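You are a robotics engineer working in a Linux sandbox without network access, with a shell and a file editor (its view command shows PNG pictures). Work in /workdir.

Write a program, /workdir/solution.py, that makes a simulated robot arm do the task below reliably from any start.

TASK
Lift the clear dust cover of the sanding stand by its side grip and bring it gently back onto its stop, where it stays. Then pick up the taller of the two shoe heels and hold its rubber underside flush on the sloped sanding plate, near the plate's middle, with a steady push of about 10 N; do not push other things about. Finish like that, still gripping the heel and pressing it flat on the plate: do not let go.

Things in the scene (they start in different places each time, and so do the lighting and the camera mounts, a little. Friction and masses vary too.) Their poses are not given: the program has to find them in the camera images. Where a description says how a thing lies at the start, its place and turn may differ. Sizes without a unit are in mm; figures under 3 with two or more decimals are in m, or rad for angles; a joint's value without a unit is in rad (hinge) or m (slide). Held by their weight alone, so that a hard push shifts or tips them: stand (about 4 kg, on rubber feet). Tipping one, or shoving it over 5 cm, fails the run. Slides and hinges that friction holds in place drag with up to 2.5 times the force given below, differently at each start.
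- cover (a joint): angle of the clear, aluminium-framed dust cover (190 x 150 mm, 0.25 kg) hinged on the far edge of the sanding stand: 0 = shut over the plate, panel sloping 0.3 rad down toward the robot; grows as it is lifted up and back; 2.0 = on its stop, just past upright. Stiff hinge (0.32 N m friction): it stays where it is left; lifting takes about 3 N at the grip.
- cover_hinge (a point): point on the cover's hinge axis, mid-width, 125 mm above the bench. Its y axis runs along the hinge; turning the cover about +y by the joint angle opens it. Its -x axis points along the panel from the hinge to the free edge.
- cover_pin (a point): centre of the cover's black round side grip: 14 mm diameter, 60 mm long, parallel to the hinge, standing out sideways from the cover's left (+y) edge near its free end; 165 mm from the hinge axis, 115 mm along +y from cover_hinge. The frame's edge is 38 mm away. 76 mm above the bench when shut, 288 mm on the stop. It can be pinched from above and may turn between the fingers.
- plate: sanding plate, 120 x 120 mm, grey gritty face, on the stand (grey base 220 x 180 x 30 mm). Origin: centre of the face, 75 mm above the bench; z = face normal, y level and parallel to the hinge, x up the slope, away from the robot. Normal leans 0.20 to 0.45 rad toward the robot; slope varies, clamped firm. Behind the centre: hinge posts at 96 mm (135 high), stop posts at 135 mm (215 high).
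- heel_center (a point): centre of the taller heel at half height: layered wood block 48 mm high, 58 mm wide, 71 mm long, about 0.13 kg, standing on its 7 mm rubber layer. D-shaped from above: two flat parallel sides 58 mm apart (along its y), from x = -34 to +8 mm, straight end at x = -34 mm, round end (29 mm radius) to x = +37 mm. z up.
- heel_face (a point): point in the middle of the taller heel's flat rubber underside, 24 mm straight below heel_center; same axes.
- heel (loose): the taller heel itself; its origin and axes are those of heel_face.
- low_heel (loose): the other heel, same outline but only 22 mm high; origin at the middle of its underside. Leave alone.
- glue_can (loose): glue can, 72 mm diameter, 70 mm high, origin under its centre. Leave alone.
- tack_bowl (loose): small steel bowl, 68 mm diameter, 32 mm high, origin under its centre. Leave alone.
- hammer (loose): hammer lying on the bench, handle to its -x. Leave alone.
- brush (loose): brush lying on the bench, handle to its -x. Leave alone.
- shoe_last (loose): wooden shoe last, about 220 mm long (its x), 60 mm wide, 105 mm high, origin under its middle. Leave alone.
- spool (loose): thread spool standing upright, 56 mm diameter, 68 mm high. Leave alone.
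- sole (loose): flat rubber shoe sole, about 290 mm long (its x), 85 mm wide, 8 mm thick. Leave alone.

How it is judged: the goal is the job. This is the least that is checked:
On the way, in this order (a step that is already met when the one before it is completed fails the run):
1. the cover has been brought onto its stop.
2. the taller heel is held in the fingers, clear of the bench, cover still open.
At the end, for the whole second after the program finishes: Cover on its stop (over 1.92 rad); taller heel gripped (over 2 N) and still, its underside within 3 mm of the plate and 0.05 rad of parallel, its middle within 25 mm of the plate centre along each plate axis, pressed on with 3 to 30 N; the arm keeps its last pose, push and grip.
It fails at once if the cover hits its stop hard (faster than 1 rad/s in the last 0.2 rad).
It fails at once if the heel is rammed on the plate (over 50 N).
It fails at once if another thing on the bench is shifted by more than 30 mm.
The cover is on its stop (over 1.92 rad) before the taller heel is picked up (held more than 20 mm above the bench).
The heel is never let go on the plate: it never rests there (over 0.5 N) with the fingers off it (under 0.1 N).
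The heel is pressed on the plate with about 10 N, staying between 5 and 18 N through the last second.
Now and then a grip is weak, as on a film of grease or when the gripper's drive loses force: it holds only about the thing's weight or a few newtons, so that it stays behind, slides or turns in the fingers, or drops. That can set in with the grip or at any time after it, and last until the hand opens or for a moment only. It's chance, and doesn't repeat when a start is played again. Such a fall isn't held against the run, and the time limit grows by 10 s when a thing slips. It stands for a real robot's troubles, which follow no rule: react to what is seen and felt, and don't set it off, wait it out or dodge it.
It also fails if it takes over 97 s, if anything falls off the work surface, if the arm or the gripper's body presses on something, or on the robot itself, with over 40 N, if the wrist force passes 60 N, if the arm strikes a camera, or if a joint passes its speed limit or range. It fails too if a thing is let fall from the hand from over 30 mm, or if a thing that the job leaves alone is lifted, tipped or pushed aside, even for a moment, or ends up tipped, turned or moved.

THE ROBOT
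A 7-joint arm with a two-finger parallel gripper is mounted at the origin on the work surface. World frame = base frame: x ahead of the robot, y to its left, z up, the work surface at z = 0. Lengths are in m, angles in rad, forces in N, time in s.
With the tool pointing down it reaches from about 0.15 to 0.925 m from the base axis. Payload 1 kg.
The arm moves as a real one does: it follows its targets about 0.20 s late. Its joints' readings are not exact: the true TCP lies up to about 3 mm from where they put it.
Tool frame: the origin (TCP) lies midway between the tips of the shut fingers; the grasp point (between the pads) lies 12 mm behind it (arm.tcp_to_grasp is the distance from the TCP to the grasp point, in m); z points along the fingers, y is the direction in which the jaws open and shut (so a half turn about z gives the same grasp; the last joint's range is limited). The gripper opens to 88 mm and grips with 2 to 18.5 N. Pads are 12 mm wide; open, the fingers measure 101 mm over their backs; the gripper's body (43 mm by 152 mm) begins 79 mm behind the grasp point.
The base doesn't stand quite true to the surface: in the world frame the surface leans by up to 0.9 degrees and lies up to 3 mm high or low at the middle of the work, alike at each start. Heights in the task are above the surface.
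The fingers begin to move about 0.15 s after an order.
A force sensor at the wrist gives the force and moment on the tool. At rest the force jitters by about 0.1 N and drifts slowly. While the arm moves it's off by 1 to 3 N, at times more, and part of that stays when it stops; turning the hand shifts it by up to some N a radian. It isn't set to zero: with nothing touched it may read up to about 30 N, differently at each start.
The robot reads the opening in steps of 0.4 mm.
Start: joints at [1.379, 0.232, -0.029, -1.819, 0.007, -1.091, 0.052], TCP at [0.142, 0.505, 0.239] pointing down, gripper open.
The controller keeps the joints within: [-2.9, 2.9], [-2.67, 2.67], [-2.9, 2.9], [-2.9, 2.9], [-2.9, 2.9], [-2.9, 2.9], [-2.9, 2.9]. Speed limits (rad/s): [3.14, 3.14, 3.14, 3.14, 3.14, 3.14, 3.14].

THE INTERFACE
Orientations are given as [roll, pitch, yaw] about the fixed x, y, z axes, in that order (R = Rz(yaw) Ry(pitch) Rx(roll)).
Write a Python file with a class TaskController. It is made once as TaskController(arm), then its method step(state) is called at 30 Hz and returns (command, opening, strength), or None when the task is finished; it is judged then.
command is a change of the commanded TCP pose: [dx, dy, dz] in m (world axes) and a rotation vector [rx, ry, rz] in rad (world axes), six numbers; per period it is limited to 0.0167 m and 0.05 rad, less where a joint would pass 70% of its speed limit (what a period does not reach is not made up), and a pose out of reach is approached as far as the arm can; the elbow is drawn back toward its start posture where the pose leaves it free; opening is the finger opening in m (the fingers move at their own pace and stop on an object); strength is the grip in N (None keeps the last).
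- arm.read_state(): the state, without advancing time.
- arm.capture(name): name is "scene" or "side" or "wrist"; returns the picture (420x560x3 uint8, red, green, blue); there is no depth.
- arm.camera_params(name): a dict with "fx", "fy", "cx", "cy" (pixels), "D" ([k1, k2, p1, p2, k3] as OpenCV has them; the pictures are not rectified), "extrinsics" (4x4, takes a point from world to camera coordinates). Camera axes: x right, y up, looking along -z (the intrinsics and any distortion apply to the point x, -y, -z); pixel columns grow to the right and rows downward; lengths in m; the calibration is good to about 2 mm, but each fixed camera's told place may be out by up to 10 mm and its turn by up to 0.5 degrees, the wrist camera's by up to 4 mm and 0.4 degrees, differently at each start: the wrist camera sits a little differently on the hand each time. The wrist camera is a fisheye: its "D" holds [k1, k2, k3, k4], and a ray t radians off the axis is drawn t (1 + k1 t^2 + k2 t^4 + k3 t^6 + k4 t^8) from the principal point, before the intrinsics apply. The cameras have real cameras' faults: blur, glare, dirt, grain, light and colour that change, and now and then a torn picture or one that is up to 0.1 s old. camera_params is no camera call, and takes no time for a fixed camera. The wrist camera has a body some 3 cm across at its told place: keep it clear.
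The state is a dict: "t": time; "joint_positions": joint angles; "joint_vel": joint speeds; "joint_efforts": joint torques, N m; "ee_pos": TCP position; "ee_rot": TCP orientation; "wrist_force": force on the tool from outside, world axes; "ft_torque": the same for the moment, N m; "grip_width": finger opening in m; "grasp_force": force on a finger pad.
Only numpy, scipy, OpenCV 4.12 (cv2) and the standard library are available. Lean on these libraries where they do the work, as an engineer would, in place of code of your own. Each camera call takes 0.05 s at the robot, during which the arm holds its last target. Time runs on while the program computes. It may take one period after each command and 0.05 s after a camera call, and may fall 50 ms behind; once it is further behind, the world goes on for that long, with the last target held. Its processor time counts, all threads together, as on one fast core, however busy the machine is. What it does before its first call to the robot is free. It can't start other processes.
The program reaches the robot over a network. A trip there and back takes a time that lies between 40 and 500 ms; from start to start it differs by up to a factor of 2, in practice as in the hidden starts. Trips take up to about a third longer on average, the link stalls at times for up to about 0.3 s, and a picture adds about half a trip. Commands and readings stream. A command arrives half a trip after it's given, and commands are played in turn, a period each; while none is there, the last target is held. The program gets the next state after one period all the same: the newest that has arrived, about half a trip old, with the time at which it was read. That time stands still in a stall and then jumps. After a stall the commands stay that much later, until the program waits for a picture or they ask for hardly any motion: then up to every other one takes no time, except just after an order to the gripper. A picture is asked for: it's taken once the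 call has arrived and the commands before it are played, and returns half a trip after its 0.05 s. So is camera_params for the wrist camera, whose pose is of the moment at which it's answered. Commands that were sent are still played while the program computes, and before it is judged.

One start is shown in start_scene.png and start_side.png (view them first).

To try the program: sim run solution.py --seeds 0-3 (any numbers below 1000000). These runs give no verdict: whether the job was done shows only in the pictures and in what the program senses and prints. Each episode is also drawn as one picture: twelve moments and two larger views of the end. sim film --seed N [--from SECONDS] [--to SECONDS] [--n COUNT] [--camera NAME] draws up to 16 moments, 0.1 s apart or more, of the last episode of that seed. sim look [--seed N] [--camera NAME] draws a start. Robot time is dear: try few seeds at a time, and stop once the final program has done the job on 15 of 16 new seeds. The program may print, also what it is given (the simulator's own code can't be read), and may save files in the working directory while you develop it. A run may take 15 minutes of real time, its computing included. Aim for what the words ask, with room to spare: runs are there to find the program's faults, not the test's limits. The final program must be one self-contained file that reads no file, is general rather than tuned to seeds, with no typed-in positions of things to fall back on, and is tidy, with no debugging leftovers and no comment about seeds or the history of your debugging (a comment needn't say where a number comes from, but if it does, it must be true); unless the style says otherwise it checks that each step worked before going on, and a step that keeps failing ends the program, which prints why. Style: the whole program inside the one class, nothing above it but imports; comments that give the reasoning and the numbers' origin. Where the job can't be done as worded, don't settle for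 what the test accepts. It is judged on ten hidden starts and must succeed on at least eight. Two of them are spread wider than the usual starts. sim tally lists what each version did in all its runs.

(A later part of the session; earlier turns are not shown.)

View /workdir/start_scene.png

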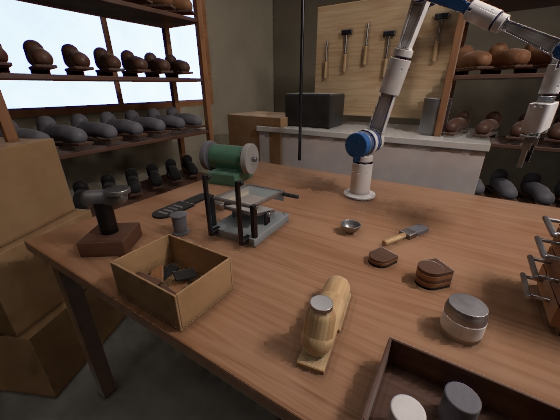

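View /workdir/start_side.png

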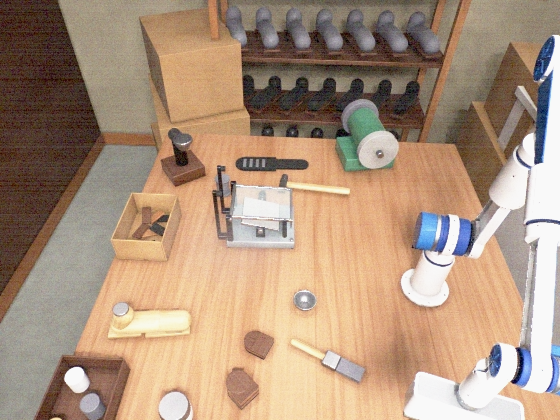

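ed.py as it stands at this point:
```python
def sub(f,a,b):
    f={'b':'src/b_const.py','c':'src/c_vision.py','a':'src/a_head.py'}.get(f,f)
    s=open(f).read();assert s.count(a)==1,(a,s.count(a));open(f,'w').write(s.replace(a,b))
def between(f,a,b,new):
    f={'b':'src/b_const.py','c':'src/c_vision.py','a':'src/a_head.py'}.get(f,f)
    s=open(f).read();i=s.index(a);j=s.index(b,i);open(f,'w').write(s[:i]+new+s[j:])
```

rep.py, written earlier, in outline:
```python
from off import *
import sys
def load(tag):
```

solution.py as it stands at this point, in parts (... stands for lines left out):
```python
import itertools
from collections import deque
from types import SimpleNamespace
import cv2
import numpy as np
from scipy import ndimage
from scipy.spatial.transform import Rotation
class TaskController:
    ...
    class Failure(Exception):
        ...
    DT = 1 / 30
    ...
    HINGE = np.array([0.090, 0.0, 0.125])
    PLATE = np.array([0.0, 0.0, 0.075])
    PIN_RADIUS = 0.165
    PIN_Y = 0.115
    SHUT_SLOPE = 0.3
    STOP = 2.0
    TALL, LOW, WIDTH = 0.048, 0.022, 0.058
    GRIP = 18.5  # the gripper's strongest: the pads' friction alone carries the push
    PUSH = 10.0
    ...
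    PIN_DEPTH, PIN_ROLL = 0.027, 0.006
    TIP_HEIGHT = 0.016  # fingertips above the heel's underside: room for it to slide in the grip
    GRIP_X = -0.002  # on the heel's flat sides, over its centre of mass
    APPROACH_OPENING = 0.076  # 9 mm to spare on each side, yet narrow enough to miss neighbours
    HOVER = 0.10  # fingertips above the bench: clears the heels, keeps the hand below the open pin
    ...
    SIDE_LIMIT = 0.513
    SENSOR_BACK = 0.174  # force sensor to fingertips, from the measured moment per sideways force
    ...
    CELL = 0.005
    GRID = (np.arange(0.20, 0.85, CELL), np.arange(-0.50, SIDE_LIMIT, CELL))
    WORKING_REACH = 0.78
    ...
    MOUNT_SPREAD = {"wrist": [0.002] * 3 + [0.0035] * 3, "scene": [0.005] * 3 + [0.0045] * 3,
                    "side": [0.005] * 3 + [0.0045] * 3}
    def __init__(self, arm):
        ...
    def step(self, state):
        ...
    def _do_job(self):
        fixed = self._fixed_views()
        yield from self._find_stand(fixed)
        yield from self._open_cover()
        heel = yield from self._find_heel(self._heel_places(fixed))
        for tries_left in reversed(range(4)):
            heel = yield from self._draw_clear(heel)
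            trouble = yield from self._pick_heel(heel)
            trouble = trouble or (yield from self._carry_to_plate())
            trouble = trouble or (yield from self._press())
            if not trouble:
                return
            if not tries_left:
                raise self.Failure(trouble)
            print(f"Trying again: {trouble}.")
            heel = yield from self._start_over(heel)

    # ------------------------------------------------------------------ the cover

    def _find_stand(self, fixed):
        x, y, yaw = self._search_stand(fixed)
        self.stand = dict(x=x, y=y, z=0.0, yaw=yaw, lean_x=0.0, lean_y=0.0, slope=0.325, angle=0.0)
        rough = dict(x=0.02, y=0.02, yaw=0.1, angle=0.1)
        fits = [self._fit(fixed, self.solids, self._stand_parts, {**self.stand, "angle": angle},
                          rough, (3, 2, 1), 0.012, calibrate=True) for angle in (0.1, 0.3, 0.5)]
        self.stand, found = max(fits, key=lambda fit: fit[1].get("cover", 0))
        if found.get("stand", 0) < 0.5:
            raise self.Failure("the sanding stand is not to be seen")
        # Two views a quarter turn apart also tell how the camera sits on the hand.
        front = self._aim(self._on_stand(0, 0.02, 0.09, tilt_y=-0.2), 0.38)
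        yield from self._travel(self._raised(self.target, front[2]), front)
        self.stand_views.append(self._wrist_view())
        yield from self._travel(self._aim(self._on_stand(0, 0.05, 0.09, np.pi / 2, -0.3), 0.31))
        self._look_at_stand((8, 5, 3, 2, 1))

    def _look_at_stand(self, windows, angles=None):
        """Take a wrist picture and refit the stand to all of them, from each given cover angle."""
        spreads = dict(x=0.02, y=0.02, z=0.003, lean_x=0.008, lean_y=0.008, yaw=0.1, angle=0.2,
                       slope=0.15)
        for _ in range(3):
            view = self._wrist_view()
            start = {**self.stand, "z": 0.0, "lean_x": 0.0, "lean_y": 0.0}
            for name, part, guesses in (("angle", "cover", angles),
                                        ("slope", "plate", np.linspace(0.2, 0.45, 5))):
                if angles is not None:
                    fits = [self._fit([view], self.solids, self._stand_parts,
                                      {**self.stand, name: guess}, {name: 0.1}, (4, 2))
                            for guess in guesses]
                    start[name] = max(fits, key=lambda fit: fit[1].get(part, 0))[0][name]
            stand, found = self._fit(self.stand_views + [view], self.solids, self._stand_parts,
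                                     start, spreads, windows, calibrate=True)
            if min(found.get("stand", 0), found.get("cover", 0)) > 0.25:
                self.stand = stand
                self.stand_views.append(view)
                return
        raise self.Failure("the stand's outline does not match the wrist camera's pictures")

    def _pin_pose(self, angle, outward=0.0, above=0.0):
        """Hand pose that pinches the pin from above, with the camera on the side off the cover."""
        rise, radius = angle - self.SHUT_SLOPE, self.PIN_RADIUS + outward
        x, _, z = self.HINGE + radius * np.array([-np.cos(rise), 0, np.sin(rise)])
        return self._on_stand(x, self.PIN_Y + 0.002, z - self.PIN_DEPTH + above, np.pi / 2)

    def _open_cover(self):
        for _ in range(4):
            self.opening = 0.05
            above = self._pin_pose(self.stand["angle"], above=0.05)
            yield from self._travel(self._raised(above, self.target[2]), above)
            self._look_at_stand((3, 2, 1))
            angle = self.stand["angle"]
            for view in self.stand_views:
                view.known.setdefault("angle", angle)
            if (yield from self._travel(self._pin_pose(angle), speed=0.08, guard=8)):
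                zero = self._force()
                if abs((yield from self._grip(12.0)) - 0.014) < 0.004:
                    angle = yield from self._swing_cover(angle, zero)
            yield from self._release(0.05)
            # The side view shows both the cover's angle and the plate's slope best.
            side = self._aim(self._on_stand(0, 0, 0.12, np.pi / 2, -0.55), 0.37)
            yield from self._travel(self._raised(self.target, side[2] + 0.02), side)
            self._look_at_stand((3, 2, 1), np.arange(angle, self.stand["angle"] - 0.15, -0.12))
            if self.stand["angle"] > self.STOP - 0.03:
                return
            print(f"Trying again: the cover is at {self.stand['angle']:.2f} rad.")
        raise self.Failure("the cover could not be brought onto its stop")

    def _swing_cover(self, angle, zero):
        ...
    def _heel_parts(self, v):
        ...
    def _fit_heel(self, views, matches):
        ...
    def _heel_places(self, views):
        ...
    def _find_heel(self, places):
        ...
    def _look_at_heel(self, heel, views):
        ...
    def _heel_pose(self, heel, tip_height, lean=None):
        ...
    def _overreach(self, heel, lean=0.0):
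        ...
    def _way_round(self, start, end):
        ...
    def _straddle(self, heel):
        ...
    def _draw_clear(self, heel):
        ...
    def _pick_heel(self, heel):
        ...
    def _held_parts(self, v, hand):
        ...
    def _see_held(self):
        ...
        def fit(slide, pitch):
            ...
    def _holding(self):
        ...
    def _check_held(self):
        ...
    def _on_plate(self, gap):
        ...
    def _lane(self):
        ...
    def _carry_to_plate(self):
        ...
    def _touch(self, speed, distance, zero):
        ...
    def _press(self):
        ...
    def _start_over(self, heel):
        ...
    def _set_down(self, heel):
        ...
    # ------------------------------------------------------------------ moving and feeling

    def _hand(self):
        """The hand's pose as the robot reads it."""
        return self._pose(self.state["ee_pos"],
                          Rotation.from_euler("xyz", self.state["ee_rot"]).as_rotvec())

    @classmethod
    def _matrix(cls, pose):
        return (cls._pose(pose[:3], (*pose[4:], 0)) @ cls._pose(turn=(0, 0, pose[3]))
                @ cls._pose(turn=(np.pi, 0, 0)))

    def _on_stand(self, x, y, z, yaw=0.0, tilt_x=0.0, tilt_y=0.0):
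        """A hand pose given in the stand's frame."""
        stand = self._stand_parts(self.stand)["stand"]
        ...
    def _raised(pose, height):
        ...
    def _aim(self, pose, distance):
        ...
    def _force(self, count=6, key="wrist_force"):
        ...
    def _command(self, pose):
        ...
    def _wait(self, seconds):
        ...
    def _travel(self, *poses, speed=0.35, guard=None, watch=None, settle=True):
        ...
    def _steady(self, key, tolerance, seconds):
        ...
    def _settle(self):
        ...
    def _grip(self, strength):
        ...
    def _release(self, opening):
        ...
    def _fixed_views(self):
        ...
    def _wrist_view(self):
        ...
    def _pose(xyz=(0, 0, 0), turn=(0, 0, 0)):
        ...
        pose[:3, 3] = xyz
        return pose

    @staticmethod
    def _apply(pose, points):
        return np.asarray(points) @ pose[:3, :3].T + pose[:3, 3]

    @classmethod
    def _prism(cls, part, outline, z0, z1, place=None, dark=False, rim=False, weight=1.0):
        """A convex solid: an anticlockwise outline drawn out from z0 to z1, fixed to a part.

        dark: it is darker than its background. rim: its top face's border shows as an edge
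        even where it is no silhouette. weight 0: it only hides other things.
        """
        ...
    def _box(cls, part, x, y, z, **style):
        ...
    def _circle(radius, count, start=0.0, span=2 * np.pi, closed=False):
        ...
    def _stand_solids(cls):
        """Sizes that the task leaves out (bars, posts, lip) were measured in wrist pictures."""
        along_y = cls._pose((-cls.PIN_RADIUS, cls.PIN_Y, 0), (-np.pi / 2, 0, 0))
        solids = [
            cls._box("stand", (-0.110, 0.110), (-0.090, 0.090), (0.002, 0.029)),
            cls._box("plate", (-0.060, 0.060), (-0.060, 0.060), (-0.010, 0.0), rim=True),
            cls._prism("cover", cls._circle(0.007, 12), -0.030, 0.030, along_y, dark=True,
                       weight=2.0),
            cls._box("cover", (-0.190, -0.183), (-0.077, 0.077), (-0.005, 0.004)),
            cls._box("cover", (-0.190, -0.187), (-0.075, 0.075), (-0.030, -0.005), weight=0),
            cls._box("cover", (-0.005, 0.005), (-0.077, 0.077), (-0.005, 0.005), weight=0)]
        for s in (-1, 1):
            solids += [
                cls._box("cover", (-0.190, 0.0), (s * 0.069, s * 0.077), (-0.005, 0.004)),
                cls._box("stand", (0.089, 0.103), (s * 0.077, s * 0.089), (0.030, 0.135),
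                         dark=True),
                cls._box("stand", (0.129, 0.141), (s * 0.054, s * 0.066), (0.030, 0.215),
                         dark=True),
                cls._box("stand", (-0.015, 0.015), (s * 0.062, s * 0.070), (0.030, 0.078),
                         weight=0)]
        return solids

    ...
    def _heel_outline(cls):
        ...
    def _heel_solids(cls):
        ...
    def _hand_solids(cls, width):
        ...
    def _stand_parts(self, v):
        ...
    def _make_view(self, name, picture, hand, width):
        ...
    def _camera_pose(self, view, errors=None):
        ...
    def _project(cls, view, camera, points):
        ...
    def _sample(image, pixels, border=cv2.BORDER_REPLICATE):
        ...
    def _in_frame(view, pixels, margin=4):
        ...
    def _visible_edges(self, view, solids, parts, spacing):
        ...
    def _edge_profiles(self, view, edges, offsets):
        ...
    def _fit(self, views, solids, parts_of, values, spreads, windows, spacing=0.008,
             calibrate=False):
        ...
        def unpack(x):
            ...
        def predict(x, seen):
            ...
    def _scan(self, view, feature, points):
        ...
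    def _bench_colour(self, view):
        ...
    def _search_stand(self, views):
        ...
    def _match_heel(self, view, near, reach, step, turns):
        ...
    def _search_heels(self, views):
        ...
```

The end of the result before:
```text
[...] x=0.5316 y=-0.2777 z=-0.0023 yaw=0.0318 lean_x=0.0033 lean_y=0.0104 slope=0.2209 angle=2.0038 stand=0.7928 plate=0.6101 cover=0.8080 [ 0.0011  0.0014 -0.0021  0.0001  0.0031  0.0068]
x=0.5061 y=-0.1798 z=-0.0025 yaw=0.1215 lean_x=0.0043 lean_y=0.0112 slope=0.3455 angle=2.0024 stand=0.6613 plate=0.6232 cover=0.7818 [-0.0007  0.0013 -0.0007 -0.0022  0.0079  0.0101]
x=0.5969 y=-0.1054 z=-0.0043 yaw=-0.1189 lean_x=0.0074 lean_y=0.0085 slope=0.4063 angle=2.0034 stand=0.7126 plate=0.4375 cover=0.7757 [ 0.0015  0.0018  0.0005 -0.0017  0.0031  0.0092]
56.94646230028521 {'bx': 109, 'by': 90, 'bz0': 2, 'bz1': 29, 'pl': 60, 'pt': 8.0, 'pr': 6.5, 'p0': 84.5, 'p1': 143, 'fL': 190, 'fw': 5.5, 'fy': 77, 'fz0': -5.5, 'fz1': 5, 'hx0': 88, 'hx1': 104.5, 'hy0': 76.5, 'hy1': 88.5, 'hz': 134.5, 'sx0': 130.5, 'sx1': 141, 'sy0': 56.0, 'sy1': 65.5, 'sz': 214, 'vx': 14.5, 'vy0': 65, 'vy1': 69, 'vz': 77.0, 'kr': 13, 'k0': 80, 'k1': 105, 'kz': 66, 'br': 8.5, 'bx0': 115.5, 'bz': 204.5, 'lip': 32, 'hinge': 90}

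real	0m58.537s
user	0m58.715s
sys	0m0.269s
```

```bash
cd /workdir; python3 - <<'E'
from ed import *
between('c','''        """Sizes that the task leaves out''','''    @classmethod
    def _heel_outline''','''        """The task's sizes, completed and trimmed for rounded edges by fitting wrist pictures."""
        def along_y(x, z):
            return cls._pose((x, 0, z), (-np.pi / 2, 0, 0))

        bar = (-0.0055, 0.005)
        solids = [
            cls._box("stand", (-0.109, 0.109), (-0.090, 0.090), (0.002, 0.029)),  # base
            cls._box("plate", (-0.060, 0.060), (-0.060, 0.060), (-0.008, 0.0), rim=True),
            cls._prism("stand", cls._circle(0.013, 12), -0.105, -0.080, along_y(0, 0.066),
                       dark=True),  # clamp knob
            cls._prism("cover", cls._circle(0.0065, 12), 0.085, 0.143, along_y(-cls.PIN_RADIUS, 0),
                       dark=True, weight=2.0),  # pin
            cls._box("cover", (-0.190, -0.1845), (-0.077, 0.077), bar),  # front bar
            cls._box("cover", (-0.190, -0.187), (-0.075, 0.075), (-0.032, -0.005), weight=0),  # lip
            cls._box("cover", (-0.005, 0.005), (-0.090, 0.090), bar, weight=0)]  # axle
        for s in (-1, 1):
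            # Side bar, hinge post, stop post, the plate's bracket and the stop's bumper.
            solids.append(cls._box("cover", (-0.190, 0.0), (s * 0.0715, s * 0.077), bar))
            for x, (y0, y1), top in (((0.088, 0.1045), (0.0765, 0.0885), 0.135),
                                     ((0.1305, 0.141), (0.0555, 0.0655), 0.214),
                                     ((-0.0145, 0.0145), (0.065, 0.069), 0.077)):
                solids.append(cls._box("stand", x, (s * y0, s * y1), (0.030, top), dark=True))
            solids.append(cls._prism("stand", cls._circle(0.0085, 12), 0.1155, 0.130,
                                     cls._pose((0, s * 0.060, 0.2045), (0, np.pi / 2, 0)), dark=True))
        return solids

''')
between('b','    def _find_stand','    def _pin_pose','''    def _find_stand(self, fixed):
        self._locate_stand(fixed)
        # Two views a quarter turn apart also tell how the camera sits on the hand.
        front = self._aim(self._on_stand(0, 0.02, 0.09, tilt_y=-0.2), 0.38)
        yield from self._travel(self._raised(self.target, front[2]), front)
        self.stand_views += [*fixed, self._wrist_view()]
        yield from self._travel(self._aim(self._on_stand(0, 0.05, 0.09, np.pi / 2, -0.3), 0.31))
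        # The fixed cameras may be out by 15 mm, more than the gap between neighbouring edges.
        x, y = self.stand["x"], self.stand["y"]
        self._look_at_stand([dict(x=x + dx, y=y + dy)
                             for dx, dy in itertools.product((-0.009, 0, 0.009), repeat=2)])

    def _locate_stand(self, fixed):
        x, y, yaw = self._search_stand(fixed)
        self.stand = dict(x=x, y=y, z=0.0, yaw=yaw, lean_x=0.0, lean_y=0.0, slope=0.325, angle=0.0)
        self.stand, found = self._best_fit(fixed, [dict(angle=a) for a in (0.1, 0.3, 0.5)],
                                           dict(x=0.02, y=0.02, yaw=0.1, angle=0.1), calibrate=True)
        if found.get("stand", 0) < 0.4:
            raise self.Failure("the sanding stand is not to be seen")

    def _best_fit(self, views, starts, spreads, calibrate=False):
        """Fit the stand from several starts and keep the one that finds most of its edges."""
        return max((self._fit(views, self.solids, self._stand_parts, {**self.stand, **start},
                              spreads, (4, 2), 0.012, calibrate) for start in starts),
                   key=lambda fit: sum(fit[1].values()))

    def _look_at_stand(self, starts):
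        """Take a wrist picture and refit the stand to all pictures so far."""
        for _ in range(3):
            views = self.stand_views + [self._wrist_view()]
            current = [view for view in views if view.name == "wrist" and not view.known]
            free = dict(x=0.01, y=0.01, yaw=0.03, angle=0.05) if "x" in starts[0] else dict(angle=0.1)
            stand = self._best_fit(current, starts, free)[0]
            # The bench is level and at z = 0 to within the task's 3 mm and 0.9 degrees.
            stand.update(z=0.0, lean_x=0.0, lean_y=0.0)
            spreads = dict(x=0.02, y=0.02, z=0.003, lean_x=0.008, lean_y=0.008, yaw=0.1, angle=0.1,
                           slope=0.05)
            stand, found = self._fit(views, self.solids, self._stand_parts, stand, spreads,
                                     (4, 3, 2, 1), calibrate=True)
            if min(found.get("stand", 0), found.get("cover", 0)) > 0.3:
                self.stand, self.stand_views = stand, views
                return
        raise self.Failure("the stand's outline does not match the wrist camera's pictures")

    def _read_slope(self):
        """The plate is grey on grey, so every slope in the task's range is tried as a start."""
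        starts = [dict(slope=slope) for slope in np.linspace(0.22, 0.43, 6)]
        stand, _ = self._best_fit(self.stand_views, starts, dict(slope=0.05))
        self.stand["slope"] = np.clip(stand["slope"], 0.20, 0.45)

''')
sub('b','self._look_at_stand((3, 2, 1))','self._look_at_stand([{}])')
sub('b','''self._look_at_stand((3, 2, 1), np.arange(angle, self.stand["angle"] - 0.15, -0.12))''','''self._look_at_stand([dict(angle=guess) for guess in
                                 np.arange(angle, self.stand["angle"] - 0.1, -0.08)])''')
sub('b','''        yield from self._open_cover()
''','''        yield from self._open_cover()
        self._read_slope()
''')
E
cat > t5.py <<'E'
from rep import *
for tag in sys.argv[1:]:
    c,V,d=load(tag);t=time.process_time()
    for v in V:v.known={}
    c._locate_stand(V[:2]);P=lambda n:print('  ',n,fmt(c.stand),fmt(log[-1][1]),np.round(c.camera_errors['wrist']*1000,1));print(tag)
    fit=c._fit;log=[({},{})]
    def F(*a,**k):
        r=fit(*a,**k);log.append(r);return r
    c._fit=F;P('fix')
    c.stand_views=V[:3];it=iter(V[3:]);c._wrist_view=lambda:next(it);x,y=c.stand['x'],c.stand['y']
    import itertools
    c._look_at_stand([dict(x=x + dx, y=y + dy) for dx, dy in itertools.product((-0.009, 0, 0.009), repeat=2)]);P('B  ')
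    c._look_at_stand([{}]);P('C  ')
    for v in c.stand_views: v.known.setdefault('angle',c.stand['angle'])
    c._look_at_stand([dict(angle=g) for g in np.arange(2.01,c.stand['angle']-.1,-.08)]);P('D  ')
    n=len(log);c._read_slope();print('   slope',c.stand['slope'],[(round(float(r[0]['slope']),3),round(float(r[1]['plate']),3)) for r in log[n:]],time.process_time()-t)
    cv2.imwrite(f'st_{tag}.png',mont([draw(c,w,c.solids,c._stand_parts({**c.stand,**w.known}),2) for w in V[2:6]],2))
E
python3 t5.py s177_0 s0_0 s1_1 s2_0 s3_1 s122_0 s168_0
```

View /workdir/st_s177_0.png

```text
s177_0
   fix x=0.4628 y=-0.3051 z=0.0000 yaw=0.0179 lean_x=0.0000 lean_y=0.0000 slope=0.3250 angle=0.0653  [0. 0. 0. 0. 0. 0.]
   B   x=0.4646 y=-0.2986 z=-0.0010 yaw=0.0081 lean_x=-0.0006 lean_y=0.0053 slope=0.3821 angle=0.0527 stand=0.7368 plate=0.2885 cover=0.5996 [-1.8 -0.9  0.4  0.9  2.6  4.9]
   C   x=0.4645 y=-0.2987 z=-0.0014 yaw=0.0146 lean_x=-0.0010 lean_y=0.0093 slope=0.3933 angle=0.0507 stand=0.7520 plate=0.2800 cover=0.5880 [-0.6 -0.7 -0.4  1.4  4.1 12.9]
   D   x=0.4648 y=-0.2985 z=-0.0021 yaw=0.0153 lean_x=-0.0007 lean_y=0.0095 slope=0.4202 angle=1.5197 stand=0.6552 plate=0.2515 cover=0.5573 [ 0.2 -0.3 -0.8  1.3  6.3 13.8]
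   slope 0.39450705312699813 [(0.299, 0.239), (0.361, 0.247), (0.395, 0.249), (0.405, 0.247), (0.421, 0.249), (0.429, 0.246)] 3.426360991
s0_0
   fix x=0.5462 y=-0.1198 z=0.0000 yaw=-0.1949 lean_x=0.0000 lean_y=0.0000 slope=0.3250 angle=0.2829  [0. 0. 0. 0. 0. 0.]
   B   x=0.5525 y=-0.1167 z=-0.0008 yaw=-0.1977 lean_x=0.0019 lean_y=0.0052 slope=0.3810 angle=0.2793 stand=0.6905 plate=0.2487 cover=0.6158 [-0.9  3.   0.8 -1.1 -0.5  1.4]
   C   x=0.5527 y=-0.1170 z=-0.0022 yaw=-0.1947 lean_x=0.0034 lean_y=0.0081 slope=0.4059 angle=0.2777 stand=0.6997 plate=0.2585 cover=0.6261 [-0.5  3.6 -1.  -0.9 -1.   4.8]
   D   x=0.5525 y=-0.1171 z=-0.0024 yaw=-0.1953 lean_x=0.0046 lean_y=0.0088 slope=0.3999 angle=2.0017 stand=0.6944 plate=0.2671 cover=0.6232 [-0.3  3.6 -1.  -1.  -0.7  3.7]
   slope 0.39175545182172944 [(0.259, 0.259), (0.281, 0.26), (0.318, 0.257), (0.38, 0.262), (0.387, 0.265), (0.392, 0.272)] 3.732592875
s1_1
   fix x=0.5870 y=-0.0365 z=0.0000 yaw=0.1822 lean_x=0.0000 lean_y=0.0000 slope=0.3250 angle=0.1423  [0. 0. 0. 0. 0. 0.]
   B   x=0.5918 y=-0.0329 z=-0.0011 yaw=0.1773 lean_x=0.0030 lean_y=0.0030 slope=0.2667 angle=0.1295 stand=0.7589 plate=0.5482 cover=0.7478 [ 2.   2.1  0.8 -0.5 -0.6  2.5]
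   C   x=0.5918 y=-0.0330 z=-0.0021 yaw=0.1814 lean_x=0.0041 lean_y=0.0076 slope=0.2700 angle=0.1274 stand=0.7581 plate=0.5477 cover=0.7484 [ 2.9  2.7 -0.6 -0.6  0.2  7.3]
   D   x=0.5921 y=-0.0332 z=-0.0028 yaw=0.1813 lean_x=0.0039 lean_y=0.0069 slope=0.2726 angle=2.0056 stand=0.7580 plate=0.5862 cover=0.7445 [ 3.4  2.4 -1.   0.5  1.   6.3]
   slope 0.2716732470703718 [(0.268, 0.576), (0.272, 0.577), (0.272, 0.575), (0.274, 0.575), (0.278, 0.572), (0.28, 0.569)] 3.783881846
s2_0
   fix x=0.4532 y=-0.2867 z=0.0000 yaw=-0.1653 lean_x=0.0000 lean_y=0.0000 slope=0.3250 angle=0.2194  [0. 0. 0. 0. 0. 0.]
   B   x=0.4502 y=-0.2964 z=-0.0019 yaw=-0.1702 lean_x=0.0040 lean_y=0.0010 slope=0.3261 angle=0.2250 stand=0.7798 plate=0.6128 cover=0.7751 [-0.5  3.4  1.1 -0.   4.2  3.5]
   C   x=0.4502 y=-0.2966 z=-0.0025 yaw=-0.1619 lean_x=0.0047 lean_y=0.0062 slope=0.3305 angle=0.2219 stand=0.7830 plate=0.6131 cover=0.7809 [ 0.8  3.9  0.3 -0.6  5.8 12.5]
   D   x=0.4502 y=-0.2967 z=-0.0029 yaw=-0.1628 lean_x=0.0052 lean_y=0.0064 slope=0.3323 angle=2.0049 stand=0.7881 plate=0.6253 cover=0.7716 [ 0.9  3.9 -0.  -0.5  5.8 11.5]
   slope 0.3306081532008054 [(0.328, 0.613), (0.329, 0.612), (0.331, 0.614), (0.332, 0.612), (0.333, 0.613), (0.335, 0.611)] 3.5461251879999995
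s3_1
   fix x=0.5318 y=-0.2755 z=0.0000 yaw=0.0342 lean_x=0.0000 lean_y=0.0000 slope=0.3250 angle=0.1327  [0. 0. 0. 0. 0. 0.]
   B   x=0.5311 y=-0.2773 z=0.0002 yaw=0.0280 lean_x=0.0015 lean_y=0.0059 slope=0.2307 angle=0.1301 stand=0.8007 plate=0.5807 cover=0.7753 [-0.6  0.9  0.2 -1.3  1.1  2.4]
   C   x=0.5314 y=-0.2775 z=-0.0012 yaw=0.0330 lean_x=0.0018 lean_y=0.0091 slope=0.2212 angle=0.1293 stand=0.8075 plate=0.5938 cover=0.7861 [ 0.3  1.5 -1.3 -1.2  1.7  7.9]
   D   x=0.5316 y=-0.2777 z=-0.0021 yaw=0.0326 lean_x=0.0022 lean_y=0.0096 slope=0.2213 angle=2.0040 stand=0.8154 plate=0.6318 cover=0.7806 [ 0.7  1.6 -1.9 -0.7  2.3  7.2]
   slope 0.21954554930205827 [(0.22, 0.622), (0.225, 0.614), (0.227, 0.613), (0.231, 0.614), (0.231, 0.612), (0.232, 0.614)] 3.607274409000002
s122_0
   fix x=0.5911 y=-0.1101 z=0.0000 yaw=-0.1173 lean_x=0.0000 lean_y=0.0000 slope=0.3250 angle=0.1557  [0. 0. 0. 0. 0. 0.]
   B   x=0.5971 y=-0.1053 z=-0.0034 yaw=-0.1234 lean_x=0.0052 lean_y=0.0021 slope=0.3874 angle=0.1530 stand=0.7518 plate=0.4144 cover=0.7789 [-0.4  1.6  1.7 -2.4 -0.1  3.2]
   C   x=0.5970 y=-0.1054 z=-0.0040 yaw=-0.1175 lean_x=0.0058 lean_y=0.0069 slope=0.4001 angle=0.1503 stand=0.7577 plate=0.4191 cover=0.7819 [ 0.9  2.   0.8 -2.4  1.5 10.3]
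   D   x=0.5970 y=-0.1054 z=-0.0043 yaw=-0.1177 lean_x=0.0065 lean_y=0.0071 slope=0.4006 angle=2.0044 stand=0.7541 plate=0.4551 cover=0.7597 [ 1.   1.9  0.6 -2.1  1.8  9.8]
   slope 0.40259288537980537 [(0.394, 0.443), (0.393, 0.445), (0.397, 0.443), (0.399, 0.446), (0.402, 0.447), (0.403, 0.449)] 3.458032225
s168_0
   fix x=0.5038 y=-0.1745 z=0.0000 yaw=0.1216 lean_x=0.0000 lean_y=0.0000 slope=0.3250 angle=0.1101  [0. 0. 0. 0. 0. 0.]
   B   x=0.5059 y=-0.1796 z=-0.0011 yaw=0.1167 lean_x=0.0035 lean_y=0.0074 slope=0.3375 angle=0.1061 stand=0.7082 plate=0.4875 cover=0.7370 [-2.5  1.2  0.7 -2.9  5.   4. ]
   C   x=0.5059 y=-0.1796 z=-0.0013 yaw=0.1228 lean_x=0.0022 lean_y=0.0115 slope=0.3467 angle=0.1042 stand=0.7157 plate=0.4955 cover=0.7440 [-1.1  1.4  0.4 -3.1  7.3 11.8]
   D   x=0.5060 y=-0.1798 z=-0.0022 yaw=0.1220 lean_x=0.0031 lean_y=0.0108 slope=0.3451 angle=2.0018 stand=0.7018 plate=0.5542 cover=0.7347 [-1.   1.5 -0.4 -3.1  7.3 10.4]
   slope 0.34526370048093447 [(0.341, 0.551), (0.342, 0.543), (0.342, 0.548), (0.344, 0.555), (0.345, 0.557), (0.348, 0.555)] 4.165143548000003
```

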